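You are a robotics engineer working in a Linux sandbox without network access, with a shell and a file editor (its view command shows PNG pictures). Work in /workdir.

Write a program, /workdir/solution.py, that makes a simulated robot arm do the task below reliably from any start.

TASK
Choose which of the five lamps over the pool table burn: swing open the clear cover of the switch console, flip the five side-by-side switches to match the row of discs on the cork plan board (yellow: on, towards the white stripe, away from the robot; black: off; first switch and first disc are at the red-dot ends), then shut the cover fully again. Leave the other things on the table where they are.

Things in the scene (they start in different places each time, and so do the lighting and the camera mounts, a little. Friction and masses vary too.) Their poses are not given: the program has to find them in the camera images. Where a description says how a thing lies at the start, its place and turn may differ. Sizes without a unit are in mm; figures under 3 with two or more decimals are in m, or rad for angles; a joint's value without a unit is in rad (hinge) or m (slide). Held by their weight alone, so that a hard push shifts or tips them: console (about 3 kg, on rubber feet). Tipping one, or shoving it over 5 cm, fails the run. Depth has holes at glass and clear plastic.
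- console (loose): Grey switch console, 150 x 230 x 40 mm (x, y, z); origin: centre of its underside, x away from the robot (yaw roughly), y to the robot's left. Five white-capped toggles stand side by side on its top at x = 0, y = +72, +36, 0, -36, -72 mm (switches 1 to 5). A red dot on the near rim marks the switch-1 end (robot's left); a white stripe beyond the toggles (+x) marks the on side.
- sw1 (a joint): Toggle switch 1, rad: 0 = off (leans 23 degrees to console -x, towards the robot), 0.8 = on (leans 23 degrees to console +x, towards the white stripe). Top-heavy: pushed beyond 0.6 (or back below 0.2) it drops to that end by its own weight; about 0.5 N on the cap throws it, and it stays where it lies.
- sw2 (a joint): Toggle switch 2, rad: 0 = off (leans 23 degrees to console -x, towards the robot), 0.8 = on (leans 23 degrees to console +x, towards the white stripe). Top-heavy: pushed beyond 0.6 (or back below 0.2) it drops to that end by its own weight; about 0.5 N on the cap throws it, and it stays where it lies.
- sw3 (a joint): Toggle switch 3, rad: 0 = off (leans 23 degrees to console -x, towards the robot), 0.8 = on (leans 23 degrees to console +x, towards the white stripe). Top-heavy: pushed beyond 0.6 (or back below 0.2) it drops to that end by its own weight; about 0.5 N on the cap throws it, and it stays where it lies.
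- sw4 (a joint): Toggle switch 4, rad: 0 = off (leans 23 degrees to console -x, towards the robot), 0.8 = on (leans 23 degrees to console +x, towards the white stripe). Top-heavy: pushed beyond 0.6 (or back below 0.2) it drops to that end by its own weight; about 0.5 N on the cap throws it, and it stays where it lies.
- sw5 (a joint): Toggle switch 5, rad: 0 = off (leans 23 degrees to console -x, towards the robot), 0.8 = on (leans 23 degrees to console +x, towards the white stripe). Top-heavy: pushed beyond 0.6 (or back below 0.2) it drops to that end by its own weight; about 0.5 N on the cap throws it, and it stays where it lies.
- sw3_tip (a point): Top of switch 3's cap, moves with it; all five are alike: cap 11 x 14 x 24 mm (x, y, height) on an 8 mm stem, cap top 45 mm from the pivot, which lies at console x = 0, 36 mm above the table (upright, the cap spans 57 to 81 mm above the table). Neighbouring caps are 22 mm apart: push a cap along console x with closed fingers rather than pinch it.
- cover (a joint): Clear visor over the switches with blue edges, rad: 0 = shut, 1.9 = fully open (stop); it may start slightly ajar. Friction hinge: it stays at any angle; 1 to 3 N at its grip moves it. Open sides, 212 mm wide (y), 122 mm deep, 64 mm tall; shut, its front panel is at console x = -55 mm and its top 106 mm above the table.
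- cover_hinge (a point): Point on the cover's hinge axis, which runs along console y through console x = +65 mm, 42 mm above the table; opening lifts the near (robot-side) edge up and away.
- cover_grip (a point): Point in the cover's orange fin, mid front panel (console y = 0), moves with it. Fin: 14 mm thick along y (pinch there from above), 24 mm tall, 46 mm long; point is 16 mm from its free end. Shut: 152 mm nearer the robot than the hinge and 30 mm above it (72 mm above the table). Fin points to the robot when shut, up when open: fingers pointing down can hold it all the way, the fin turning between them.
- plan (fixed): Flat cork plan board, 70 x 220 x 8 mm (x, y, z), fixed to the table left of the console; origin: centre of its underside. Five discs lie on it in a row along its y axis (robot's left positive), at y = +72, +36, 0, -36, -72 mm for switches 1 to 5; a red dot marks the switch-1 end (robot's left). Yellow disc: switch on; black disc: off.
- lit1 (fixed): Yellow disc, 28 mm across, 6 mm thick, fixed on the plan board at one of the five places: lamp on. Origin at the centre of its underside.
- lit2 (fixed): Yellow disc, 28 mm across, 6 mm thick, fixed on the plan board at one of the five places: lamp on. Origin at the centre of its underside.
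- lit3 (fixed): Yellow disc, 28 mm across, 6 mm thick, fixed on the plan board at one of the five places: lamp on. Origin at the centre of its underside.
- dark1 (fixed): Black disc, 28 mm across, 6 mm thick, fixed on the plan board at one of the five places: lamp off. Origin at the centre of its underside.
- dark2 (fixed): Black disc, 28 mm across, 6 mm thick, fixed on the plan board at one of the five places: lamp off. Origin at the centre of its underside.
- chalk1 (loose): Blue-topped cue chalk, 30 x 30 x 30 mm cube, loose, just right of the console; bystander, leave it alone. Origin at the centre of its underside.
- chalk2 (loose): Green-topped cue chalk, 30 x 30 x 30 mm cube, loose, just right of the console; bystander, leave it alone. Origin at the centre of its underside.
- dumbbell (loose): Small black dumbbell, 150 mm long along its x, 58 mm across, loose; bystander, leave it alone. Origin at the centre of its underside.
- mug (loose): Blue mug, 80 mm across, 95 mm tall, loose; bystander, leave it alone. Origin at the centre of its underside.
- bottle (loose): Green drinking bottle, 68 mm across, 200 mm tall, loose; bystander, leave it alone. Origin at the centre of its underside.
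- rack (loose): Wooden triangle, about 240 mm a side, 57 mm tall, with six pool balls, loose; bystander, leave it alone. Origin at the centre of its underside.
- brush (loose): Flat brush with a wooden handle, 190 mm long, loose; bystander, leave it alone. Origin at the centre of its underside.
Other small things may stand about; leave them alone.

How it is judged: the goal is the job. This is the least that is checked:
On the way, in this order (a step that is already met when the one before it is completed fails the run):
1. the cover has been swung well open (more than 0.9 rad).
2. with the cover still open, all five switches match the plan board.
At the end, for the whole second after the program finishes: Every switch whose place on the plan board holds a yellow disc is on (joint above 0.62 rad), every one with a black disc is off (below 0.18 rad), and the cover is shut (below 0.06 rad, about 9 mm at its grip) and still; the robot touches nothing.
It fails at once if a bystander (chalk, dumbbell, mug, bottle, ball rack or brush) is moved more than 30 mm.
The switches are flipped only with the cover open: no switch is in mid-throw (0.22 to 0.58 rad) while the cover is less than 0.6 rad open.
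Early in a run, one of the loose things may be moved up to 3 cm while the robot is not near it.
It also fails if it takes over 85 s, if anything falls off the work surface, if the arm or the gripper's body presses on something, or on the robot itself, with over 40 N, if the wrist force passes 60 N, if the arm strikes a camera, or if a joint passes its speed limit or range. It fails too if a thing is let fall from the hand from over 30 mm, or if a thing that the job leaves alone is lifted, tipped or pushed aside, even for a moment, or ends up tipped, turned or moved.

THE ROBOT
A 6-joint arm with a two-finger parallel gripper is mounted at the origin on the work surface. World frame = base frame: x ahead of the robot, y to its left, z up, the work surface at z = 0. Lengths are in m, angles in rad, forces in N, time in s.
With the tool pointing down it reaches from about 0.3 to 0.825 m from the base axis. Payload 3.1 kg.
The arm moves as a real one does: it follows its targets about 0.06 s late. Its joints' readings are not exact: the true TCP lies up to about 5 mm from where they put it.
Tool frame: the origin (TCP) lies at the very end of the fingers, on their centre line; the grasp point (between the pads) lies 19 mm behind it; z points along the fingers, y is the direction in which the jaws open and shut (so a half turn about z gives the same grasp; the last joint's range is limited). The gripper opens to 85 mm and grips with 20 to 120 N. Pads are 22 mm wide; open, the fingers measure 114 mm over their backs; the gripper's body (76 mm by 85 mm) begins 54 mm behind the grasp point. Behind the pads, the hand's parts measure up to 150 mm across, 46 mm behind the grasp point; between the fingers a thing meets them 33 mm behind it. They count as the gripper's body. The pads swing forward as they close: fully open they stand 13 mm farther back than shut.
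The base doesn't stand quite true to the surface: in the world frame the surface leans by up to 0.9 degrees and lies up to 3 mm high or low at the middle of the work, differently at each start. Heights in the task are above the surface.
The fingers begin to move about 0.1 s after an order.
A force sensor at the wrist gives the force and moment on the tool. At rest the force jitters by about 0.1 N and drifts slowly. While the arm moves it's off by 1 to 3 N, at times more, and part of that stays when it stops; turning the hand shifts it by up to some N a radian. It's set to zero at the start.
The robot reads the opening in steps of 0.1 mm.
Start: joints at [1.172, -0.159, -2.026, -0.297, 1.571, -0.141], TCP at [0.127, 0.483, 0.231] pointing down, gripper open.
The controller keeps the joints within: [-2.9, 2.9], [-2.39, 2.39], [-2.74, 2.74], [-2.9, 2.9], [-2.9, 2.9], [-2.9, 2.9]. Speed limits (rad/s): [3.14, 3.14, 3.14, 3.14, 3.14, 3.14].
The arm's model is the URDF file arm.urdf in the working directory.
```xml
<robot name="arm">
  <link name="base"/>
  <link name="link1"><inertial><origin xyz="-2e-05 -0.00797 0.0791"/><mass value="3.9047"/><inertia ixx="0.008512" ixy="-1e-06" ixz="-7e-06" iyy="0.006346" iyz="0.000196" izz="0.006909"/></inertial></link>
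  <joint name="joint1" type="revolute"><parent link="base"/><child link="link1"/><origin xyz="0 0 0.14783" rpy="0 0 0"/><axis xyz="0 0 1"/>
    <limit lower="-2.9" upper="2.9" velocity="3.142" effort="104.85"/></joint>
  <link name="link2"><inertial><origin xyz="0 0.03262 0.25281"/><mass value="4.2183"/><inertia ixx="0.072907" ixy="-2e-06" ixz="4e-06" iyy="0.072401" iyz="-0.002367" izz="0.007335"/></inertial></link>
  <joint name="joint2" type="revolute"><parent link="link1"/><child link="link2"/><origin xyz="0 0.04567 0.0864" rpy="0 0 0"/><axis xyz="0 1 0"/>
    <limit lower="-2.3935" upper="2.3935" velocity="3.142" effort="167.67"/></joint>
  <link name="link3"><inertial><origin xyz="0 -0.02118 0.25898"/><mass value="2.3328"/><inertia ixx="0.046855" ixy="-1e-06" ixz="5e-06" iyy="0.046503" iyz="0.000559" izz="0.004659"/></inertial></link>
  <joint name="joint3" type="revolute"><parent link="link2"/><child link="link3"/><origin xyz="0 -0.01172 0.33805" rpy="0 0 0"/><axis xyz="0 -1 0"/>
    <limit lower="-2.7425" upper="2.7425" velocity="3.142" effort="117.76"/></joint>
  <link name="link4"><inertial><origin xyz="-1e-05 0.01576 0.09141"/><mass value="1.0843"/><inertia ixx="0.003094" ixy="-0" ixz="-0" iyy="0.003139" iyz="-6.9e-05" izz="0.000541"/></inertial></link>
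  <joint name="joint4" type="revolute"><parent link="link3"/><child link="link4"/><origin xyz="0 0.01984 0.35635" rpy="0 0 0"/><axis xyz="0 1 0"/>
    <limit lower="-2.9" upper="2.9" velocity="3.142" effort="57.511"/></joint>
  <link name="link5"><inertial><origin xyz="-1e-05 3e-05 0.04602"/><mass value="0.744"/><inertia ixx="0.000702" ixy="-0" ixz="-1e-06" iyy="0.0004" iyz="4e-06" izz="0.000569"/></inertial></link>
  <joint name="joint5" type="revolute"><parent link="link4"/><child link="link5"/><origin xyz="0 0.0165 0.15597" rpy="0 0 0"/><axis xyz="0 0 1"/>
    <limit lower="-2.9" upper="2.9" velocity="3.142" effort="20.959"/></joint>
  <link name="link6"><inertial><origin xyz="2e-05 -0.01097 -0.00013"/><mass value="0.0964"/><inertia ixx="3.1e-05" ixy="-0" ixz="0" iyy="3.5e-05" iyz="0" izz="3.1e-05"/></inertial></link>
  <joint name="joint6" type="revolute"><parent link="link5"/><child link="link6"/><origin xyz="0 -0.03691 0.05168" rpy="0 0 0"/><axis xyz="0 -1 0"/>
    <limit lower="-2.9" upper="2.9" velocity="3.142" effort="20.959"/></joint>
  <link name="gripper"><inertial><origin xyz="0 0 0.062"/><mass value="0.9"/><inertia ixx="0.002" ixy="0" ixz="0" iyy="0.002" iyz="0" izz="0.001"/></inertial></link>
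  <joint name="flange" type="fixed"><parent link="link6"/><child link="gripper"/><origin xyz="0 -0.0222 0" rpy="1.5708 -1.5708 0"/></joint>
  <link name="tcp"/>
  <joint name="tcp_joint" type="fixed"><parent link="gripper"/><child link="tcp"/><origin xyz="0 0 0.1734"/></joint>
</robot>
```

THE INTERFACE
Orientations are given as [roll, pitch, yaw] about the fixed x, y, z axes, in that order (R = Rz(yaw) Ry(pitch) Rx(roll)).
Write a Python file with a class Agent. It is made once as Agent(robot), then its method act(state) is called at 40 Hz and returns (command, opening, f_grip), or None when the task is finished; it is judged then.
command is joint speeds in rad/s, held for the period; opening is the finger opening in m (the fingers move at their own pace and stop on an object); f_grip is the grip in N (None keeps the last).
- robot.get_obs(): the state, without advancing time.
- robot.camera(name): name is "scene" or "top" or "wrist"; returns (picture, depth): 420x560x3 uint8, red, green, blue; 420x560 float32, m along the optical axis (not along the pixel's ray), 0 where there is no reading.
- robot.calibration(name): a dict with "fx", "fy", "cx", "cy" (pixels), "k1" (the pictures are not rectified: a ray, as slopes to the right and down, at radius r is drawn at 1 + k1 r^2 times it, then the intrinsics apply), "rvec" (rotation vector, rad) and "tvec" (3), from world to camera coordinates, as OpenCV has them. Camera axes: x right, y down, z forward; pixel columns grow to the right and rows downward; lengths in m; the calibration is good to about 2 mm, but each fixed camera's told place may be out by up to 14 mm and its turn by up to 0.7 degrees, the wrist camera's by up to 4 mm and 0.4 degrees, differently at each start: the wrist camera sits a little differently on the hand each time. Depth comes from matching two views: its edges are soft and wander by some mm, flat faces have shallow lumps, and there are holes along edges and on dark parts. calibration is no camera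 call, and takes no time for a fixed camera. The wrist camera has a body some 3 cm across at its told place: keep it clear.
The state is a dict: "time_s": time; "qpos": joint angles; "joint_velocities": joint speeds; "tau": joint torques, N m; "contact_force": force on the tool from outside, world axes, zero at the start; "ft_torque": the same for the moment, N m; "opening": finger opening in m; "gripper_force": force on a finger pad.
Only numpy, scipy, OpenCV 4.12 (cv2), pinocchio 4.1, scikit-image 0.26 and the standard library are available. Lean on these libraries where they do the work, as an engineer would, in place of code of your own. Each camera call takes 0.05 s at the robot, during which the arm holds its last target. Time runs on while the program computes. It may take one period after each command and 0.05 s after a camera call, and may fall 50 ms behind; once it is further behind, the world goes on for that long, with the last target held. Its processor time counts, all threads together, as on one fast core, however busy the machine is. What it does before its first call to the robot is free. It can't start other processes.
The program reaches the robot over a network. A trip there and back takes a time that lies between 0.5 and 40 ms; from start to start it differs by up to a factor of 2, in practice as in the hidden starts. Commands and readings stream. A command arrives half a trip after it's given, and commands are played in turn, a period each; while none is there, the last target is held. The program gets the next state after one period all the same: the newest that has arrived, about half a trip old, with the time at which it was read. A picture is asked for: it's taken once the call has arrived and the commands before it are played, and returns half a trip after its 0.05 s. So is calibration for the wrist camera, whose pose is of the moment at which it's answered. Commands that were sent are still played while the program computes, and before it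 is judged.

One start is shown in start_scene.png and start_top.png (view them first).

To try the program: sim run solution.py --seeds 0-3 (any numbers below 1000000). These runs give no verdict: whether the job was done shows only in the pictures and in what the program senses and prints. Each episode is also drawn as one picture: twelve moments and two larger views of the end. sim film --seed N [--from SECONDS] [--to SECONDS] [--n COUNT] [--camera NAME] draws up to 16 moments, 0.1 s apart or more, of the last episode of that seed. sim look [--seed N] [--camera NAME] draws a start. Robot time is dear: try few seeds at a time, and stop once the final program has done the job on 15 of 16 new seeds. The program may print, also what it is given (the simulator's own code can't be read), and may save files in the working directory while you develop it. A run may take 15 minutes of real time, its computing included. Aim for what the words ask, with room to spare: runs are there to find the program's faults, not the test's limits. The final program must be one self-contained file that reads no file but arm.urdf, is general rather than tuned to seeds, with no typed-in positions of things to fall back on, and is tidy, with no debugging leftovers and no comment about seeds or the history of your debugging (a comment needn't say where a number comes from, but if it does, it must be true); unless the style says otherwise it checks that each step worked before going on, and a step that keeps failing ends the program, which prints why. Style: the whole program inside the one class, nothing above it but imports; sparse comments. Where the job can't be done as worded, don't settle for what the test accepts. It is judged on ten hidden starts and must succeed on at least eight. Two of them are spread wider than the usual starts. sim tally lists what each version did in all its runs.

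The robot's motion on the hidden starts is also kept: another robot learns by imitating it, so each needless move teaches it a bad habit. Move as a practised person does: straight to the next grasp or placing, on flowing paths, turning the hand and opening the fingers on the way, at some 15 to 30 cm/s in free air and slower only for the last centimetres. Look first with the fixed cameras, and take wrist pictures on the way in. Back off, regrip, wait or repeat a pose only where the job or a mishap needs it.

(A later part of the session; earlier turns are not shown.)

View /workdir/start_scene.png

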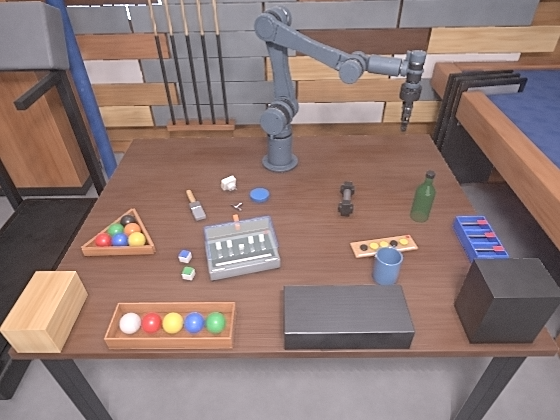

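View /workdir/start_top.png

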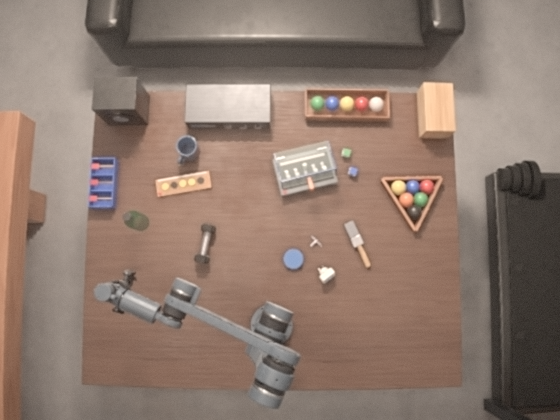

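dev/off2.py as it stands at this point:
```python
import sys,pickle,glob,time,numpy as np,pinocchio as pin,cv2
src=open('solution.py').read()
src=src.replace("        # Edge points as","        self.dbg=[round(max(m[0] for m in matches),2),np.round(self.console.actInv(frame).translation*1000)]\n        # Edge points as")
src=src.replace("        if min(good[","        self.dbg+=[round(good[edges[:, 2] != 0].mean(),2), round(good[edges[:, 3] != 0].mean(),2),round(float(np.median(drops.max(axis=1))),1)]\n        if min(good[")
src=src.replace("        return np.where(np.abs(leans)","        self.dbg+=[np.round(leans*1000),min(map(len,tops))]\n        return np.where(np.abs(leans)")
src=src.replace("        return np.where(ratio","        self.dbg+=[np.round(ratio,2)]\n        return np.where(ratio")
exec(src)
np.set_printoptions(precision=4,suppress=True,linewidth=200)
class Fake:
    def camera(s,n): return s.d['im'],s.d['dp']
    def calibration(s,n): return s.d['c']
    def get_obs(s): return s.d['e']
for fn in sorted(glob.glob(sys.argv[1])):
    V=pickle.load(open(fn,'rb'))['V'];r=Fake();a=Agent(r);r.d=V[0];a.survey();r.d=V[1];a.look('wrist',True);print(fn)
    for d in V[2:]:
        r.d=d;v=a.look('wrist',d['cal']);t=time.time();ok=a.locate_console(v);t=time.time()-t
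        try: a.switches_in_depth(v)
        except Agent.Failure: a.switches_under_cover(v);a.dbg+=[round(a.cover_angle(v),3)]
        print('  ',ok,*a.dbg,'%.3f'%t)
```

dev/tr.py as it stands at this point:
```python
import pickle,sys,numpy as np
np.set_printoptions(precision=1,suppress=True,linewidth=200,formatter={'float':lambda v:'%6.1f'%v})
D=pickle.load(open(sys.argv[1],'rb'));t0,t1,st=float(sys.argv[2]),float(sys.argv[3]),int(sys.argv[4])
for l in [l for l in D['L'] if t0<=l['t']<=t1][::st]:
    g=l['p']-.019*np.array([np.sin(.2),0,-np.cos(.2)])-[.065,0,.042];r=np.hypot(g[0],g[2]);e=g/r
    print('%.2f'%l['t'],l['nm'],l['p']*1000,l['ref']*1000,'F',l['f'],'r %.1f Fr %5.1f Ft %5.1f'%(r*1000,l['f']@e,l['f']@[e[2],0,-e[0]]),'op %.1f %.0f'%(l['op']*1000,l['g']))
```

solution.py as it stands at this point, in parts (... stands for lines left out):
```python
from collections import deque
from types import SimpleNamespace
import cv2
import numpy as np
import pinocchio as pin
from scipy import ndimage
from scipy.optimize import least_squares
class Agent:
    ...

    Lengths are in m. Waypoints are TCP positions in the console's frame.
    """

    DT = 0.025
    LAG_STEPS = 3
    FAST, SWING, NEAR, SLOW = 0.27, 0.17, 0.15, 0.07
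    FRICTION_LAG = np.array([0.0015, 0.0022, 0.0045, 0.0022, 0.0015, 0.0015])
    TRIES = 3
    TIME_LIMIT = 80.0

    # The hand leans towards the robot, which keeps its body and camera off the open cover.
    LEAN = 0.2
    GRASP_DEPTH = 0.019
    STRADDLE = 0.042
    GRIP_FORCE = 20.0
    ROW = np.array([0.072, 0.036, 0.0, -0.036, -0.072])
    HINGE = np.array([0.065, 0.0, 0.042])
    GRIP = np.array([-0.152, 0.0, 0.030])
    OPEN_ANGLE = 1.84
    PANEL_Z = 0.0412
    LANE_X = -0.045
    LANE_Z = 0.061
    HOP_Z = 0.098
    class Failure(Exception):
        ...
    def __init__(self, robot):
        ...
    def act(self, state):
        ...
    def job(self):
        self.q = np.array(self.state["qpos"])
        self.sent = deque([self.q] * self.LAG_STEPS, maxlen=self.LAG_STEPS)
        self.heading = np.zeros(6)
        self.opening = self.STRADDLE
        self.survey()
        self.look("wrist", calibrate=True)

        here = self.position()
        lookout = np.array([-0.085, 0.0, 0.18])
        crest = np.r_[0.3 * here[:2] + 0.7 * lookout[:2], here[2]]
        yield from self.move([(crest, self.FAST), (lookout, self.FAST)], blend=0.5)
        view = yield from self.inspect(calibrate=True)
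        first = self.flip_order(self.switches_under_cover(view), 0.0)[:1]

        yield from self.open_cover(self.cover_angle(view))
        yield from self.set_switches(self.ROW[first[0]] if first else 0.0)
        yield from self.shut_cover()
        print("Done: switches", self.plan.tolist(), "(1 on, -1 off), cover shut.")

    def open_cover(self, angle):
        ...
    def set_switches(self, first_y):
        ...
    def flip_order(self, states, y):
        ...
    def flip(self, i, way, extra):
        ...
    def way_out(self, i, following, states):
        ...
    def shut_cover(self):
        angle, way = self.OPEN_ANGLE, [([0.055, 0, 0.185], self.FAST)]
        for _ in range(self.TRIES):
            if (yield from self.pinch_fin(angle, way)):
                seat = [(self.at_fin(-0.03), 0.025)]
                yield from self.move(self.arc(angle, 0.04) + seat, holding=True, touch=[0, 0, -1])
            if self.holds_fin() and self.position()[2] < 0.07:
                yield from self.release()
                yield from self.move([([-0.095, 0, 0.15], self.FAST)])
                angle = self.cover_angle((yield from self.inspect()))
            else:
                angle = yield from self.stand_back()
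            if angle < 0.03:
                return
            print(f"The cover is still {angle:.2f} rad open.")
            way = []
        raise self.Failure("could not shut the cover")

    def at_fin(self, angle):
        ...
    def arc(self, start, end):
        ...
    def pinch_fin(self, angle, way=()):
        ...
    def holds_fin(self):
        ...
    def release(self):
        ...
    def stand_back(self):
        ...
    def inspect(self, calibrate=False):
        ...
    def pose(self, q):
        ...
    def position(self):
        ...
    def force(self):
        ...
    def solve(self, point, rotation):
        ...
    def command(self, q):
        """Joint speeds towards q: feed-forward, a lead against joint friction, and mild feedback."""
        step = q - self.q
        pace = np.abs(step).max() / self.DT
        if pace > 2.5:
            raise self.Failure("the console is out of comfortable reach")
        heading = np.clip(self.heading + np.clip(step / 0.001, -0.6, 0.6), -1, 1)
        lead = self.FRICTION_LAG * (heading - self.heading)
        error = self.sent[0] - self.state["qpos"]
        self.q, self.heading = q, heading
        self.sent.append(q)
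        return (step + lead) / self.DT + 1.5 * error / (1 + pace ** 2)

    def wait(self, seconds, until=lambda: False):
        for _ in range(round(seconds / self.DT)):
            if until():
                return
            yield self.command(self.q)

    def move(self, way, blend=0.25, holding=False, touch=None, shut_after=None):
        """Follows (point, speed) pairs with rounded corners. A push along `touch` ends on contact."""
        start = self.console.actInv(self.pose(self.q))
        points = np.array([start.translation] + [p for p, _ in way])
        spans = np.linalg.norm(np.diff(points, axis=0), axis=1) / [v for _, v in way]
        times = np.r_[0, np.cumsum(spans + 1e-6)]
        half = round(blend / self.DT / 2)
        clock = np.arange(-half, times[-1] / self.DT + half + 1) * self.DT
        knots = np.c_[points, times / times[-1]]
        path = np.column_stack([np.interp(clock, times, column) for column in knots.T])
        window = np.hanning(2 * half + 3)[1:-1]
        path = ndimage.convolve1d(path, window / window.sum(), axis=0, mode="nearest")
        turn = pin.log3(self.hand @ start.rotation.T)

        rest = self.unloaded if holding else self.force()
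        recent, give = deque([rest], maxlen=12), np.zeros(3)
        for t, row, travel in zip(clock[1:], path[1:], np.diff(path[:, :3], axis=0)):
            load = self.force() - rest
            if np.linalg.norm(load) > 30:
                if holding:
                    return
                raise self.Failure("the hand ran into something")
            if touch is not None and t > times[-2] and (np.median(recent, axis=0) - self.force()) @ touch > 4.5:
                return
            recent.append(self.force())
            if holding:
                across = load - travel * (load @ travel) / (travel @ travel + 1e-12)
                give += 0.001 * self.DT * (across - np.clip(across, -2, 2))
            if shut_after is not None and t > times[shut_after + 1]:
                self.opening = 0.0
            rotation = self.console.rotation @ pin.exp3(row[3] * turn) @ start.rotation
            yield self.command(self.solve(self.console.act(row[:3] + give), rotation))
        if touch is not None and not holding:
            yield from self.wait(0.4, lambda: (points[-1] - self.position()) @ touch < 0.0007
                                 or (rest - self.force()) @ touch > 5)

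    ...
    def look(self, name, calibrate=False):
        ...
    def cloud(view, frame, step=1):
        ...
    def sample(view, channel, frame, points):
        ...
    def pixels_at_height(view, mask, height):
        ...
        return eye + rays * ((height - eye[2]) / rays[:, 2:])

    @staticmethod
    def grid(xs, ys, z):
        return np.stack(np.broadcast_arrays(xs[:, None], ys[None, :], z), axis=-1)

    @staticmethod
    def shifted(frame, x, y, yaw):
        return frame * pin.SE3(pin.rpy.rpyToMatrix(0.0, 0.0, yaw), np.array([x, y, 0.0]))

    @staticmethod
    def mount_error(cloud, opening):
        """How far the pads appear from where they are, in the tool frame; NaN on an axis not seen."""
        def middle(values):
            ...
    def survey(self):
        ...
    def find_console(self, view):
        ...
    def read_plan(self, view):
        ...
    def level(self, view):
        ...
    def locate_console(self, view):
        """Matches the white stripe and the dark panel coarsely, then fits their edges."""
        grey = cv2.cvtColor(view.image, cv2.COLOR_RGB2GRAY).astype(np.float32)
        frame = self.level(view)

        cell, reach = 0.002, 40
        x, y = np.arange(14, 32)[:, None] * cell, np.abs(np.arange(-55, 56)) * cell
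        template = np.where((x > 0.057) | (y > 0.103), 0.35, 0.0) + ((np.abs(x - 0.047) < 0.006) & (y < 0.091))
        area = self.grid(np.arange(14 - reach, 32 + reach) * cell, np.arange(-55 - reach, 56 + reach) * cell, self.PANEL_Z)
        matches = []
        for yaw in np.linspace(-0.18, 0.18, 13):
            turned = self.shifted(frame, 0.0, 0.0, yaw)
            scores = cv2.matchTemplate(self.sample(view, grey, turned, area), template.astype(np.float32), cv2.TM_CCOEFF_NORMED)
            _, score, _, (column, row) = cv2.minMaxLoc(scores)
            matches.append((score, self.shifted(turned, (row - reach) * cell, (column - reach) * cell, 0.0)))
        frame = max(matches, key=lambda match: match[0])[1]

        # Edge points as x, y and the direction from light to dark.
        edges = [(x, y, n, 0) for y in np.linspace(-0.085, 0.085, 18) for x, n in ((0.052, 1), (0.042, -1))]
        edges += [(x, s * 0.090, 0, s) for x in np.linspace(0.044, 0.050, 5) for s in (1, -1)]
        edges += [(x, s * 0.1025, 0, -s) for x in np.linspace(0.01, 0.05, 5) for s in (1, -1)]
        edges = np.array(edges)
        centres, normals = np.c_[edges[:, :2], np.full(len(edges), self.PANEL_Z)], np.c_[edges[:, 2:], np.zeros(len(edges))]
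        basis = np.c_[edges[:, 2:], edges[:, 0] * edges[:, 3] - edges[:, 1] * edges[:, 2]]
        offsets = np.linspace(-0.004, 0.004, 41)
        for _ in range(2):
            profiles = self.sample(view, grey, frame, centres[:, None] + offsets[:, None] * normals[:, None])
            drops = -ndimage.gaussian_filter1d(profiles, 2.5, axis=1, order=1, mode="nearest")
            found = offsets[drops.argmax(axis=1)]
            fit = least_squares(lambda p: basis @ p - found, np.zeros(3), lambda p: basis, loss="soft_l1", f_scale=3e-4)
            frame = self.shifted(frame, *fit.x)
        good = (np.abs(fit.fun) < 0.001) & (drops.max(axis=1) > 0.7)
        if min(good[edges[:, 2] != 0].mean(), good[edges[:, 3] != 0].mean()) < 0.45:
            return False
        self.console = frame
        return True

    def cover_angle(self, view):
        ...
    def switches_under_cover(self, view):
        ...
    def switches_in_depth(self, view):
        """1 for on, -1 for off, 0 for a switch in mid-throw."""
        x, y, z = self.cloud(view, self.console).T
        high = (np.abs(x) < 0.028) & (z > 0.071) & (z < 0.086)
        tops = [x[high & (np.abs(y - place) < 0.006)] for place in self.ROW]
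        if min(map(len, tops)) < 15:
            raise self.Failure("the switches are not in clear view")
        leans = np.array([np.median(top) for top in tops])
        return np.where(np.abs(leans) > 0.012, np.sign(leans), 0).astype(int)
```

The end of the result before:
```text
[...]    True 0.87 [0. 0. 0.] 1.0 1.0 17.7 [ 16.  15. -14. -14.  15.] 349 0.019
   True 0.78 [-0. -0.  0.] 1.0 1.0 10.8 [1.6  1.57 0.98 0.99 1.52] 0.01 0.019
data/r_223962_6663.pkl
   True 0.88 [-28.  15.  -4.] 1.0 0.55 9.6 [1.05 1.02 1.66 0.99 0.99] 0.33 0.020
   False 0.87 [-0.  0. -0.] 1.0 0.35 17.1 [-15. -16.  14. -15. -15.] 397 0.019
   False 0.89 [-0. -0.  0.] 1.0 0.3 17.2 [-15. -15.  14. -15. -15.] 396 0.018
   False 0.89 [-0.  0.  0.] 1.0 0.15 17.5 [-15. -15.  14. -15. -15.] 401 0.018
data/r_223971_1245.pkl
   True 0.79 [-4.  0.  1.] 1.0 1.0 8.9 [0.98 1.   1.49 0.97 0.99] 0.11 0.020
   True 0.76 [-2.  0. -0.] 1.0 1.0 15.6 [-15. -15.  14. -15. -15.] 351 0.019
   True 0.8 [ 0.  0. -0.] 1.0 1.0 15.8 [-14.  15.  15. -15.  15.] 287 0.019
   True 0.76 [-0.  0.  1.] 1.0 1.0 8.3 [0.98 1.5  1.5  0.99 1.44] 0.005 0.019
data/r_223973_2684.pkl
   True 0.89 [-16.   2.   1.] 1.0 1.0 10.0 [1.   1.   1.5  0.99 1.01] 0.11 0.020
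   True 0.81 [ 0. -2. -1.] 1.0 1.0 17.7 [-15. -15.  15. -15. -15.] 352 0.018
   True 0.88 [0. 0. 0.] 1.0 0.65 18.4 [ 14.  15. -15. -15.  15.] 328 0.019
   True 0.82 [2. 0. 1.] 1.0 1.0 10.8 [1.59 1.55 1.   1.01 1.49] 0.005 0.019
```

```bash
cd /workdir; python3 - <<'E'
s=open('solution.py').read()
def rep(a,b):
    global s
    assert s.count(a)==1,a
    s=s.replace(a,b)
rep("""        basis = np.c_[edges[:, 2:], edges[:, 0] * edges[:, 3] - edges[:, 1] * edges[:, 2]]
""","""        sight = centres - frame.actInv(view.pose.translation)
        basis = np.c_[normals[:, :2], np.cross(centres, normals)[:, 2], -(sight * normals).sum(axis=1) / sight[:, 2]]
""")
rep("np.zeros(3), lambda p: basis","np.zeros(4), lambda p: basis")
rep("def shifted(frame, x, y, yaw):","def shifted(frame, x, y, yaw, z=0.0):")
rep("np.array([x, y, 0.0])","np.array([x, y, z])")
open('solution.py','w').write(s)
s=open('dev/off2.py').read()
s=s.replace('exec(src)','src=src.replace("        frame = self.level(view)","        frame = lev = self.level(view)").replace("        self.console = frame\\n","        self.console = frame;self.dbg+=[\'dz %.1f\'%(1000*lev.actInv(frame).translation[2]),np.round(frame.translation*1000,1),\'res\',np.round(1000*np.array([np.median(fit.fun[a:b]) for a,b in [(36,46),(46,56)]]),2)]\\n")\nexec(src)')
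open('dev/off2.py','w').write(s)
E
python3 dev/off2.py 'data/r_*' | cut -c1-110
```

```text
data/r_223837_1892.pkl
   True 0.88 [-22. -28.  -3.] 1.0 1.0 9.1 dz 1.6 [528.9 111.6  -1.1] res [-0.01 -0.09] [0.99 0.99 1.43 0.99 0.
   True 0.87 [ 0. -0. -1.] 1.0 1.0 15.5 dz 1.2 [529.  111.5  -1.1] res [-0.1  -0.18] [-15. -15.  15. -15. -15.
   True 0.88 [ 0. -0. -2.] 1.0 0.9 15.7 dz 1.7 [528.3 111.2  -1.6] res [0.06 0.02] [ 15. -15.  15. -14.  16.] 
   True 0.8 [ 2.  0. -1.] 1.0 1.0 10.4 dz 1.5 [528.8 110.9  -1.3] res [ 0.01 -0.04] [1.47 0.98 1.47 0.97 1.41]
data/r_223843_2684.pkl
   True 0.88 [-16.   2.   1.] 1.0 1.0 10.2 dz 1.9 [529.6 -49.8   2.5] res [-0.12 -0.07] [1.   0.99 1.54 1.   0
   True 0.78 [-2. -2. -2.] 1.0 1.0 17.9 dz 1.3 [528.2 -50.6   1.6] res [-0.12 -0.08] [-15. -15.  15. -15. -15.
   True 0.84 [ 0.  0. -1.] 1.0 0.85 19.2 dz 1.9 [527.2 -50.3   2.1] res [ 0.05 -0.06] [ 16. -14. -15. -15.  15
   True 0.83 [ 0.  0. -2.] 1.0 1.0 17.9 dz 1.4 [527.6 -50.6   1.6] res [-0.12 -0.08] [ 16.  15. -14. -14.  15.
   True 0.76 [-0. -0. -1.] 1.0 1.0 10.9 dz 1.5 [528.  -50.6   2.1] res [ 0.02 -0.02] [1.6  1.57 0.99 0.99 1.53
data/r_223962_6663.pkl
   True 0.88 [-28.  15.  -4.] 1.0 1.0 9.6 dz 3.0 [530.1 -77.8  -1. ] res [-0.    0.03] [1.04 1.02 1.66 0.99 0.
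   True 0.87 [ 0.  0. -3.] 1.0 1.0 17.2 dz 2.4 [529.8 -77.5  -2. ] res [-0.13 -0.07] [-15. -15.  15. -15. -15.
   True 0.82 [-0.  0. -2.] 1.0 1.0 17.2 dz 2.4 [530.  -78.   -1.6] res [-0.02 -0.07] [-15. -15.  15. -15. -15.
   True 0.81 [ 0. -0. -2.] 1.0 1.0 17.5 dz 2.5 [530.  -77.9  -1.6] res [-0.09 -0.11] [-15. -15.  16. -15. -15.
data/r_223971_1245.pkl
   True 0.79 [-4.  0.  1.] 1.0 1.0 8.9 dz 0.3 [603.8 -59.9   1. ] res [-0.03 -0.03] [0.98 1.   1.49 0.97 0.99]
   True 0.77 [-0. -0. -1.] 1.0 1.0 15.7 dz 0.5 [603.  -59.9   0.9] res [-0.17 -0.21] [-15. -15.  15. -15. -15.
   True 0.81 [-0. -0. -1.] 1.0 1.0 15.8 dz 0.5 [602.7 -59.6   0.9] res [-0.09 -0.11] [-14.  15.  15. -15.  15.
   True 0.75 [ 0.  0. -0.] 1.0 1.0 8.3 dz 0.4 [603.1 -59.8   1.2] res [-0.01 -0.02] [0.98 1.5  1.5  0.99 1.44]
data/r_223973_2684.pkl
   True 0.89 [-16.   2.   1.] 1.0 1.0 10.0 dz 1.6 [529.8 -49.5   2.2] res [-0.11 -0.16] [1.01 1.   1.51 1.   1
   True 0.87 [ 0. -2. -2.] 1.0 1.0 17.8 dz 1.3 [529.2 -49.9   1.5] res [-0.13 -0.17] [-15. -15.  15. -15. -15.
   True 0.92 [-0. -0. -1.] 1.0 0.9 18.6 dz 1.7 [528.9 -49.7   2. ] res [-0.02 -0.2 ] [ 15.  16. -14. -15.  15.
   True 0.85 [ 2.  0. -1.] 1.0 1.0 10.8 dz 1.7 [529.7 -50.6   3. ] res [-0.1  -0.17] [1.58 1.55 1.   1.   1.5
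```

```bash
cd /workdir; python3 - <<'E'
s=open('solution.py').read()
def rep(a,b):
    global s
    assert s.count(a)==1,a
    s=s.replace(a,b)
rep("        frame = self.level(view)\n","        frame = table = self.level(view)\n")
rep("        self.console = frame\n","""        # The markings' known size gives a truer distance than the depth picture does.
        eye = view.pose.translation
        view.depth = view.depth * np.float32(frame.actInv(eye)[2] / table.actInv(eye)[2])
        self.console = frame
""")
rep("np.abs(leans) > 0.012","np.abs(leans) > 0.0115")
rep("[0.0015, 0.0022, 0.0045, 0.0022, 0.0015, 0.0015])\n","[0.0, 0.0022, 0.0045, 0.0022, 0.0015, 0.0015])\n    FEEDBACK = np.array([0.7, 1.5, 1.5, 1.5, 1.5, 1.5])\n")
rep("1.5 * error","self.FEEDBACK * error")
rep("blend=0.5)","blend=0.8)")
rep("blend=0.25","blend=0.3")
rep("(self.at_fin(-0.03), 0.025)","(self.at_fin(-0.02), 0.02)")
rep("self.arc(angle, 0.04)","self.arc(angle, 0.045)")
rep("""        if touch is not None and not holding:
            yield from self.wait(0.4, lambda: (points[-1] - self.position()) @ touch < 0.0007
                                 or (rest - self.force()) @ touch > 5)
""","""        if touch is not None:
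            yield from self.wait(0.4, lambda: (points[-1] - self.position()) @ touch < 0.0007
                                 or (np.median(recent, axis=0) - self.force()) @ touch > 4)
""")
rep("""            load = self.force() - rest
            if np.linalg.norm(load) > 30:
""","""            recent.append(self.force())
            load = self.force() - rest
            if np.linalg.norm(np.median(list(recent)[-3:], axis=0) - rest) > 28:
""")
rep("""            if touch is not None and t > times[-2] and (np.median(recent, axis=0) - self.force()) @ touch > 4.5:
                return
            recent.append(self.force())
""","""            ending = touch is not None and t > times[-2] and np.linalg.norm(row[:3] - points[-1]) < 0.01
            if ending and (np.median(recent, axis=0) - self.force()) @ touch > 4:
                yield self.command(self.sent[0])
                return
""")
open('solution.py','w').write(s)
E
cat solution.py dev/hook.py > dev/dbg.py; sim run dev/dbg.py --seeds 3,7,28,45
```

```text
seed 3: ran (21.47 s, 0.17 s of it while the program computed)
  peaks (forces smoothed over 0.04 s; joint_speed as a share of its limit): {'wrist_N': 9.96, 'joint_speed': 0.44}
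  printed:
    3.60 move [-85.   0. 180.] err [ 2.  -1.5  1.7] F [-2.5 -3.4 -2.3] [2.2 3.3 2.7] op 0.0421
    3.60 locate True [-29.   14.3  -0.9] yaw -0.018
       angle 0.320
    4.58 move [-66.  -0. 100.] err [-0.5  1.3 -1.2] F [-0.6 -2.9 -1.4] [2.3 1.4 2.6] op 0.0421
    6.61 move [138.  -0. 162.] err [0.2 0.4 1.4] F [-9.6 -2.4 -7.1] [1.4 5.1 4.4] op 0.0137
    7.98 move [-45. -36.  98.] err [-0.5 -3.   0.8] F [-2.4 -4.2 -1.7] [2.2 0.4 2. ] op 0.0000
    8.18 locate True [ 0.1 -0.3 -0.8] yaw -0.001
       sw [-1 -1  1 -1 -1]
    9.39 move [ -5. -36.  70.] err [ 1.  -0.5  0.9] F [-1.3 -1.  -1.9] [1.2 0.8 1.5] op 0.0000
    11.22 move [ 6.  0. 73.] err [-0.6  0.4  0.4] F [-1.6 -2.1 -1.8] [2.  8.1 2. ] op 0.0000
    13.02 move [-5. 36. 70.] err [ 0.5  0.2 -0.9] F [-1.6 -1.6 -1.7] [2.4 8.8 2.1] op 0.0000
    14.44 move [-5. 72. 70.] err [ 0.5 -0.5 -0. ] F [-2.7 -4.8 -2.4] [1.5 1.1 2.1] op 0.0000
    15.14 move [-32.  50. 110.] err [-1.3 -1.4 -1. ] F [-1.2 -1.  -1.6] [0.7 1.7 1.1] op 0.0000
    15.19 locate True [0.4 1.7 0.5] yaw 0.003
       sw [ 1  1 -1  1 -1]
    16.57 move [138.  -0. 162.] err [-0.6 -1.2 -1.4] F [-2.1  0.  -2.3] [3.  3.8 1.5] op 0.0421
    19.22 move [-84.  -0.  50.] err [ 0.4 -0.8 -1.2] F [-3.8 -9.1 -6.7] [5.8 1.3 7.7] op 0.0137
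    20.04 move [-95.   0. 150.] err [0.5 0.3 0.6] F [-1.1 -3.9  0. ] [3.4 0.6 4.5] op 0.0421
    20.12 locate True [ 0.  -1.8  0.7] yaw -0.002
       angle 0.000
    Done: switches [1, 1, -1, 1, -1] (1 on, -1 off), cover shut.
    data/r_224056_6663.pkl [ 0.53  -0.078 -0.001] mount [[-0.2, -0.3, -2.7], [-0.3, -0.2, -2.5]]
seed 7: ran (17.69 s, 0.16 s of it while the program computed)
  peaks (forces smoothed over 0.04 s; joint_speed as a share of its limit): {'wrist_N': 15.69, 'joint_speed': 0.35}
  printed:
    3.47 move [-85.   0. 180.] err [ 2.4 -1.   2. ] F [-2.6 -4.3 -3.2] [2.9 1.1 1.9] op 0.0421
    3.47 locate True [-18.3  -0.8   1.5] yaw -0.016
       angle 0.055
    4.55 move [-81.  -0.  62.] err [1.3 1.5 1. ] F [-1.9 -2.5 -1.6] [1.3 1.5 1.9] op 0.0421
    6.83 move [138.  -0. 162.] err [ 1.1 -0.5  1.1] F [-7.9 -7.5 -5.4] [6.7 1.  5.9] op 0.0135
    8.20 move [-45. -36.  98.] err [-0.5  1.3 -0.1] F [-1.7 -0.7 -1.9] [2.6 2.7 1.8] op 0.0000
    8.28 locate True [ 0.3 -0.4 -0. ] yaw 0.003
       sw [-1 -1  1 -1 -1]
    9.48 move [ -5. -36.  70.] err [0.9 0.  0.2] F [-1.4 -0.8 -2. ] [0.9 1.3 1.6] op 0.0000
    10.91 move [ -5. -72.  70.] err [ 0.5 -0.4  0.1] F [-1.4 -2.7 -2. ] [1.1 2.3 2. ] op 0.0000
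    11.61 move [-32. -50. 110.] err [-1.1  3.2 -0.9] F [-1.6 -1.7 -2.5] [1.  0.5 1.6] op 0.0000
    11.71 locate True [-0.4  0.  -0.2] yaw 0.001
       sw [-1 -1  1  1  1]
    13.09 move [138.  -0. 162.] err [-0.   0.9 -1. ] F [-1.7 -0.8 -2.1] [2.4 1.7 1.2] op 0.0421
    15.47 move [-84.  -0.  50.] err [2.9 0.6 4.5] F [-4.9  0.  -7.6] [ 7.9 12.   9.3] op 0.0137
    16.29 move [-95.   0. 150.] err [0.5 0.4 0.7] F [-1.  -0.9  0. ] [3.3 1.9 5.4] op 0.0421
    16.34 locate True [ 0.1 -0.5  0.4] yaw -0.000
       angle 0.000
    Done: switches [-1, -1, 1, 1, 1] (1 on, -1 off), cover shut.
    data/r_224053_7459.pkl [ 0.579 -0.042  0.002] mount [[-0.4, -1.4, -2.3], [-0.3, -1.2, -2.2]]
seed 28: ran (21.58 s, 0.15 s of it while the program computed)
  peaks (forces smoothed over 0.04 s; joint_speed as a share of its limit): {'wrist_N': 13.31, 'joint_speed': 0.34}
  printed:
    3.74 move [-85.   0. 180.] err [ 3.1 -2.4  0.9] F [-2.9 -2.8 -1.9] [2.3 2.2 2. ] op 0.0421
    3.74 locate True [-22.6 -22.2   4.9] yaw -0.032
       angle 0.290
    4.71 move [-68.  -0.  96.] err [-1.  -0.2 -2.1] F [-2.9 -1.6 -1.5] [1.  4.8 1.9] op 0.0421
    6.76 move [138.  -0. 162.] err [ 1.   0.9 -0.2] F [-15.5  -2.7  -6.7] [4.6 1.5 6.8] op 0.0137
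    8.13 move [-45. -36.  98.] err [ 0.1 -3.4  0.5] F [-1.7 -2.4 -1.5] [2.2 0.6 1.7] op 0.0000
    8.21 locate True [-0.4  0.6 -0.3] yaw 0.001
       sw [-1 -1  1 -1 -1]
    9.43 move [ -5. -36.  70.] err [1.  0.5 0. ] F [-1.2 -1.3 -1.4] [1.7 0.9 1.4] op 0.0000
    11.25 move [ 6.  0. 73.] err [-0.4 -0.7  0.4] F [-2.2 -1.1 -2.8] [1.4 1.1 1.6] op 0.0000
    13.05 move [-5. 36. 70.] err [ 0.7  0.1 -1.1] F [-1.4 -2.2 -1.2] [ 2.9 11.5  2. ] op 0.0000
    14.47 move [-5. 72. 70.] err [0.5 0.4 0.1] F [-2.3 -1.4 -1.7] [1.6 5.4 1.6] op 0.0000
    15.18 move [-32.  50. 110.] err [-0.8 -2.  -0.4] F [-1.6 -0.8 -1.6] [0.6 2.  1.8] op 0.0000
    15.35 locate True [0.  0.9 0.4] yaw 0.001
       sw [ 1  1 -1  1 -1]
    16.74 move [138.  -0. 162.] err [ 1.1 -3.9 -1.2] F [-1.1 -1.9 -2.1] [3.5 1.2 1.8] op 0.0421
    19.34 move [-84.  -0.  50.] err [-1.8 -0.5  0.1] F [-2.1 -4.7 -2.5] [ 8.6  1.5 10.6] op 0.0137
    20.17 move [-95.   0. 150.] err [-0.9  3.2  0.1] F [-1.4 -0.5 -0.5] [1.8 1.7 4.8] op 0.0421
    20.22 locate True [ 0.2 -1.   0.3] yaw 0.000
       angle 0.000
    Done: switches [1, 1, -1, 1, -1] (1 on, -1 off), cover shut.
    data/r_224056_9646.pkl [ 0.643 -0.105  0.005] mount [[1.2, -2.2, 0.6], [1.3, -1.8, 0.3]]
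seed 45: ran (21.83 s, 0.15 s of it while the program computed)
  peaks (forces smoothed over 0.04 s; joint_speed as a share of its limit): {'wrist_N': 16.22, 'joint_speed': 0.43}
  printed:
    3.86 move [-85.   0. 180.] err [ 1.5 -2.   1.8] F [-3.4 -4.2 -1.8] [2.3 2.1 1.6] op 0.0421
    3.86 locate True [-43.   18.7   1.5] yaw -0.000
       angle 0.290
    4.87 move [-68.  -0.  96.] err [-0.2  1.1 -1.2] F [-1.5 -1.3 -1.1] [1.7 1.5 2.2] op 0.0421
    6.92 move [138.  -0. 162.] err [0.3 0.1 1.5] F [-11.7  -0.2  -5.7] [0.8 7.5 5.5] op 0.0137
    8.34 move [-45.  72.  98.] err [1.7 2.8 0.6] F [-2.6 -5.5 -1.3] [2.8 1.5 3.5] op 0.0000
    8.52 locate True [-0.4  0.2  0.1] yaw -0.004
       sw [-1 -1  1 -1 -1]
    9.72 move [-5. 72. 70.] err [ 0.6 -0.8  0. ] F [-1.8 -1.9 -2.9] [1.1 0.8 1.1] op 0.0000
    11.14 move [-5. 36. 70.] err [ 0.1 -0.5  0.1] F [-2.6 -4.4 -2.1] [1.2 1.9 1.4] op 0.0000
    12.97 move [ 6.  0. 73.] err [-1.4 -0.2 -0.3] F [-1.6 -1.2 -2.6] [1.5 1.9 1.6] op 0.0000
    14.92 move [ -5. -72.  70.] err [1.5 0.4 0. ] F [-2.  -3.8 -1.9] [2.4 1.4 2. ] op 0.0000
    15.62 move [-32. -50. 110.] err [ 0.6  1.8 -0.7] F [-1.5 -1.1 -2.3] [0.4 0.8 1.5] op 0.0000
    15.64 locate True [ 0.4  0.8 -0.1] yaw 0.000
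       sw [ 1  1 -1 -1  1]
    17.02 move [138.  -0. 162.] err [-0.2  1.2 -1.8] F [-3.4 -4.1 -1.8] [2.5 1.1 3.2] op 0.0421
    19.57 move [-84.  -0.  50.] err [ 1.2 -0.4  0.3] F [-3.8 -3.7 -8.3] [6.  4.  9.3] op 0.0137
    20.40 move [-95.   0. 150.] err [-1.2 -2.1  0.4] F [ 0.  0. -2.] [5.5 3.1 3.6] op 0.0421
    20.48 locate True [ 0.4 -0.8  0.8] yaw 0.002
       angle 0.005
    Done: switches [1, 1, -1, -1, 1] (1 on, -1 off), cover shut.
    data/r_224057_2237.pkl [ 0.486 -0.165  0.002] mount [[-2.1, -0.3, 0.0], [-2.1, -0.3, -0.2]]
seed 3 drawn, picture: /workdir/pics/film_13_3.png
seed 7 drawn, picture: /workdir/pics/film_13_7.png
seed 28 drawn, picture: /workdir/pics/film_13_28.png
seed 45 drawn, picture: /workdir/pics/film_13_45.png
4 run
```

```bash
cd /workdir; python3 dev/tr.py data/r_224056_9646.pkl 11.7 12.6 1 | cut -c1-85; echo;python3 dev/tr.py data/r_224056_6663.pkl 18.5 19.5 2;echo;python3 dev/tr.py data/r_224057_2237.pkl 18.9 19.8 2; sim film --seed 3 --from 3.5 --to 21 --n 16 --camera scene
```

View /workdir/pics/film_13_3.png

```text
11.70 7 [   7.5    1.2  100.7] [  -4.0   11.4   98.0] F [   0.1   -0.3    1.3] r 98.7
11.72 7 [   4.2    3.5  100.4] [  -7.2   13.3   98.0] F [   1.2   -0.9    1.2] r 100.
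11.75 7 [   0.7    5.9   99.7] [ -10.4   15.2   98.0] F [   0.3   -0.6   -0.1] r 102.
11.78 7 [  -2.8    8.2   99.3] [ -13.6   17.2   98.0] F [  -0.3   -0.7    0.2] r 104.
11.80 7 [  -6.2   10.3   98.9] [ -16.8   19.1   98.0] F [   0.4    0.4    0.8] r 106.
11.82 7 [  -9.4   12.4   98.8] [ -20.0   21.0   98.0] F [  -0.3    0.4    0.6] r 108.
11.85 7 [ -12.7   14.5   98.9] [ -23.3   23.0   98.0] F [   0.2    0.7    0.6] r 111.
11.88 7 [ -15.9   16.6   98.9] [ -26.5   24.9   98.0] F [  -0.2    0.3    1.4] r 113.
11.90 7 [ -19.1   18.7   98.9] [ -29.6   26.8   97.9] F [  -0.5    0.4    1.1] r 115.
11.93 7 [ -22.3   20.6   98.9] [ -32.7   28.6   97.8] F [  -1.6    0.8   -0.0] r 118.
11.95 7 [ -25.6   22.7   98.9] [ -35.6   30.3   97.4] F [  -1.2    0.0    0.3] r 120.
11.97 7 [ -28.7   24.7   98.9] [ -38.1   31.9   96.6] F [  -1.7   -0.2    0.7] r 123.
12.00 7 [ -31.7   26.7   98.8] [ -40.3   33.2   95.4] F [  -0.8   -0.6    0.6] r 125.
12.03 7 [ -34.5   28.7   98.6] [ -42.0   34.2   93.6] F [  -1.1    0.4    0.7] r 127.
12.05 7 [ -37.1   30.7   98.1] [ -43.3   35.0   91.4] F [  -0.7   -0.4    1.1] r 129.
12.07 7 [ -39.2   32.9   97.3] [ -44.1   35.5   88.6] F [  -1.5   -0.2    1.7] r 130.
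12.10 7 [ -41.2   35.3   95.6] [ -44.6   35.8   85.5] F [  -0.4    0.8    0.9] r 131.
12.12 7 [ -43.1   37.5   93.7] [ -44.9   35.9   82.0] F [  -1.6   -0.6   -0.3] r 132.
12.15 7 [ -44.2   40.0   91.5] [ -44.9   36.0   78.4] F [  -0.2    1.2    0.3] r 131.
12.18 7 [ -45.2   43.2   88.6] [ -44.9   36.0   74.9] F [  -2.1   11.1    0.6] r 131.
12.20 7 [ -45.5   42.0   85.1] [ -44.7   36.0   71.6] F [  -0.7    0.2    1.5] r 129.
12.22 7 [ -45.5   41.3   81.4] [ -44.3   36.0   68.7] F [  -0.1   -0.3    0.7] r 128.
12.25 7 [ -45.5   40.4   77.6] [ -43.7   36.0   66.2] F [  -1.5   -0.5    0.0] r 126.
12.28 7 [ -45.3   39.7   74.0] [ -42.8   36.0   64.3] F [  -1.3    0.5   -0.7] r 124.
12.30 7 [ -45.0   39.0   70.8] [ -41.7   36.0   62.8] F [  -0.5   -0.5    1.1] r 123.
12.32 7 [ -44.7   38.5   67.7] [ -40.4   36.0   61.9] F [  -1.2   -1.0    0.2] r 121.
12.35 7 [ -43.9   38.1   65.3] [ -38.9   36.0   61.4] F [  -0.9   -0.7   -1.3] r 120.
12.38 7 [ -42.6   37.9   63.7] [ -37.3   36.0   61.1] F [  -0.8   -0.7   -0.3] r 118.
12.40 7 [ -40.9   37.8   62.8] [ -35.6   36.0   61.0] F [  -1.1   -0.3   -0.3] r 116.
12.43 7 [ -39.1   37.8   62.3] [ -33.9   36.0   61.1] F [  -0.8   -1.0   -1.1] r 114.
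12.45 7 [ -37.2   37.8   62.0] [ -32.1   36.0   61.2] F [   0.3   -0.3   -0.8] r 112.
12.47 7 [ -35.1   38.0   62.1] [ -30.4   36.0   61.3] F [   0.0   -0.6    0.4] r 110.
12.50 7 [ -33.0   38.3   62.4] [ -28.7   36.0   61.6] F [  -0.2   -0.5    0.7] r 109.
12.53 7 [ -31.0   38.4   62.7] [ -27.0   36.0   61.9] F [  -0.8    0.4    0.7] r 107.
12.55 7 [ -29.2   38.5   62.6] [ -25.4   36.0   62.3] F [   0.1   -0.5    0.2] r 105.
12.57 7 [ -27.6   38.5   62.5] [ -23.7   36.0   62.8] F [  -0.2    0.0    0.1] r 104.
12.60 7 [ -26.0   38.4   62.4] [ -22.1   36.0   63.4] F [  -0.7    0.0   -0.4] r 102.

18.52 11 [ -67.7   -0.9   93.3] [ -74.6   -2.5   80.1] F [  -0.5    0.2    6.2] r 153.4 Fr   3.3 Ft   5.3 op 13.7 23
18.57 11 [ -71.6   -0.9   85.4] [ -77.6   -2.5   72.5] F [  -1.5    1.1    5.1] r 153.4 Fr   3.4 Ft   4.1 op 13.7 24
18.62 11 [ -75.0   -0.9   77.3] [ -79.9   -2.5   65.8] F [  -0.6    1.0    3.5] r 153.5 Fr   1.8 Ft   3.0 op 13.7 23
18.67 11 [ -77.8   -0.9   69.9] [ -81.4   -2.5   60.8] F [  -0.7    0.9    3.0] r 153.7 Fr   1.6 Ft   2.6 op 13.7 23
18.72 11 [ -79.8   -0.9   63.9] [ -82.2   -2.5   57.8] F [   1.2   -0.1    1.0] r 153.9 Fr  -0.9 Ft   1.3 op 13.7 23
18.77 11 [ -81.0   -0.9   59.8] [ -82.6   -2.5   56.1] F [   1.1    0.1    1.7] r 154.1 Fr  -0.7 Ft   1.9 op 13.7 23
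18.82 11 [ -81.6   -0.8   57.5] [ -82.9   -2.5   55.1] F [   0.7    0.1    2.2] r 154.2 Fr  -0.2 Ft   2.3 op 13.7 23
18.87 11 [ -81.9   -0.8   56.0] [ -83.1   -2.5   54.1] F [  -0.3    0.8    2.9] r 154.2 Fr   0.9 Ft   2.8 op 13.7 24
18.92 11 [ -82.2   -0.8   54.9] [ -83.3   -2.5   53.1] F [   0.1    0.7    3.4] r 154.2 Fr   0.6 Ft   3.3 op 13.7 24
18.97 11 [ -82.4   -0.8   53.8] [ -83.5   -2.5   52.1] F [   0.6    0.9    3.1] r 154.2 Fr   0.0 Ft   3.1 op 13.7 24
19.02 11 [ -82.7   -0.8   52.6] [ -83.7   -2.5   51.2] F [   0.6    0.6    2.8] r 154.3 Fr  -0.0 Ft   2.9 op 13.7 25
19.07 11 [ -83.0   -0.8   51.5] [ -83.9   -2.5   50.2] F [   1.6    0.1    2.6] r 154.3 Fr  -1.1 Ft   2.9 op 13.7 25
19.12 11 [ -83.2   -0.8   50.4] [ -84.0   -2.5   49.4] F [   1.4    0.2    2.6] r 154.4 Fr  -0.9 Ft   2.8 op 13.7 25
19.17 11 [ -83.4   -0.7   49.4] [ -84.2   -2.5   48.9] F [   2.1    0.1    2.3] r 154.4 Fr  -1.6 Ft   2.6 op 13.7 25
19.22 11 [ -83.4   -0.8   49.2] [ -84.0   -2.5   49.4] F [  -4.0    2.1   11.3] r 154.3 Fr   5.9 Ft  10.4 op 13.7 26
19.27 11 [ -83.4   -0.8   49.2] [ -84.0   -2.5   49.4] F [  -3.1    0.8    9.7] r 154.3 Fr   4.7 Ft   9.0 op 13.7 26
19.32 11 [ -83.4   -0.8   49.2] [ -84.0   -2.5   49.4] F [  -2.5    1.1    9.1] r 154.4 Fr   4.0 Ft   8.6 op 13.7 26
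19.37 12 [ -84.6   -1.1   48.0] [ -84.1   -2.5   49.5] F [  -1.2    0.1   -2.1] r 155.3 Fr   0.9 Ft  -2.3 op 19.6 0
19.42 12 [ -84.4   -2.8   48.8] [ -84.1   -2.5   50.3] F [   0.8   -1.2    1.9] r 155.3 Fr  -0.5 Ft   2.0 op 27.0 0
19.47 12 [ -85.8   -2.6   47.7] [ -84.5   -2.4   53.5] F [  -0.2   -0.5   -2.0] r 156.4 Fr  -0.1 Ft  -2.0 op 34.4 0

18.90 11 [ -61.4   -0.6  103.7] [ -68.9   -0.5   90.9] F [  -2.0   -1.1    4.4] r 153.0 Fr   4.0 Ft   2.7 op 13.7 23
18.95 11 [ -65.8   -0.6   96.2] [ -72.6   -0.5   83.2] F [  -1.9    0.6    3.2] r 153.0 Fr   3.2 Ft   1.9 op 13.7 23
19.00 11 [ -69.8   -0.5   88.4] [ -75.8   -0.5   75.5] F [  -2.3    0.5    3.8] r 153.0 Fr   3.7 Ft   2.5 op 13.7 23
19.05 11 [ -73.3   -0.5   80.5] [ -78.5   -0.5   68.2] F [  -2.1    0.2    3.7] r 153.1 Fr   3.3 Ft   2.7 op 13.7 23
19.10 11 [ -76.3   -0.4   72.7] [ -80.4   -0.5   62.3] F [   0.7   -0.8    3.0] r 153.3 Fr   0.4 Ft   3.1 op 13.7 23
19.15 11 [ -78.6   -0.4   66.0] [ -81.5   -0.5   58.3] F [   1.9   -1.4    2.7] r 153.5 Fr  -1.1 Ft   3.1 op 13.7 22
19.20 11 [ -80.2   -0.3   61.0] [ -82.1   -0.5   56.1] F [   3.0   -2.3    2.6] r 153.6 Fr  -2.3 Ft   3.3 op 13.7 22
19.25 11 [ -81.0   -0.3   57.9] [ -82.4   -0.5   54.8] F [   3.0   -1.5    2.1] r 153.7 Fr  -2.4 Ft   2.7 op 13.7 22
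19.30 11 [ -81.4   -0.3   56.2] [ -82.6   -0.5   53.9] F [   2.6   -1.1    2.2] r 153.7 Fr  -2.0 Ft   2.7 op 13.7 22
19.35 11 [ -81.7   -0.3   55.0] [ -82.8   -0.5   52.9] F [   1.6   -0.3    3.3] r 153.8 Fr  -0.9 Ft   3.6 op 13.7 22
19.40 11 [ -82.0   -0.3   53.8] [ -83.0   -0.5   51.9] F [   1.9   -0.8    2.6] r 153.8 Fr  -1.3 Ft   3.0 op 13.7 22
19.45 11 [ -82.3   -0.3   52.7] [ -83.2   -0.5   50.9] F [   2.4   -1.6    2.2] r 153.9 Fr  -1.9 Ft   2.6 op 13.7 22
19.50 11 [ -82.5   -0.3   51.6] [ -83.3   -0.5   50.0] F [   3.7   -1.5    1.8] r 153.9 Fr  -3.3 Ft   2.5 op 13.7 22
19.55 11 [ -82.6   -0.4   50.8] [ -83.3   -0.5   50.4] F [  -1.3    2.7   11.0] r 153.9 Fr   3.2 Ft  10.6 op 13.7 23
19.60 11 [ -82.6   -0.5   50.7] [ -83.3   -0.5   50.4] F [  -4.4    5.4   13.3] r 153.8 Fr   6.7 Ft  12.3 op 13.7 24
19.65 11 [ -82.6   -0.5   50.7] [ -83.3   -0.5   50.4] F [  -4.5    5.4   15.4] r 153.8 Fr   7.2 Ft  14.4 op 13.7 24
19.70 11 [ -83.7   -1.0   49.9] [ -83.3   -0.5   50.4] F [   1.5   -0.3    1.9] r 154.8 Fr  -1.2 Ft   2.2 op 16.1 0
19.75 12 [ -85.8   -2.6   49.1] [ -83.3   -0.5   50.7] F [  -2.2   -1.2    0.0] r 156.7 Fr   2.2 Ft  -0.3 op 23.3 0
19.80 12 [ -86.3   -3.2   49.2] [ -83.5   -0.5   52.5] F [   0.0   -1.3    0.9] r 157.2 Fr   0.1 Ft   0.9 op 30.7 0
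picture: /workdir/pics/part_2_3.png
```

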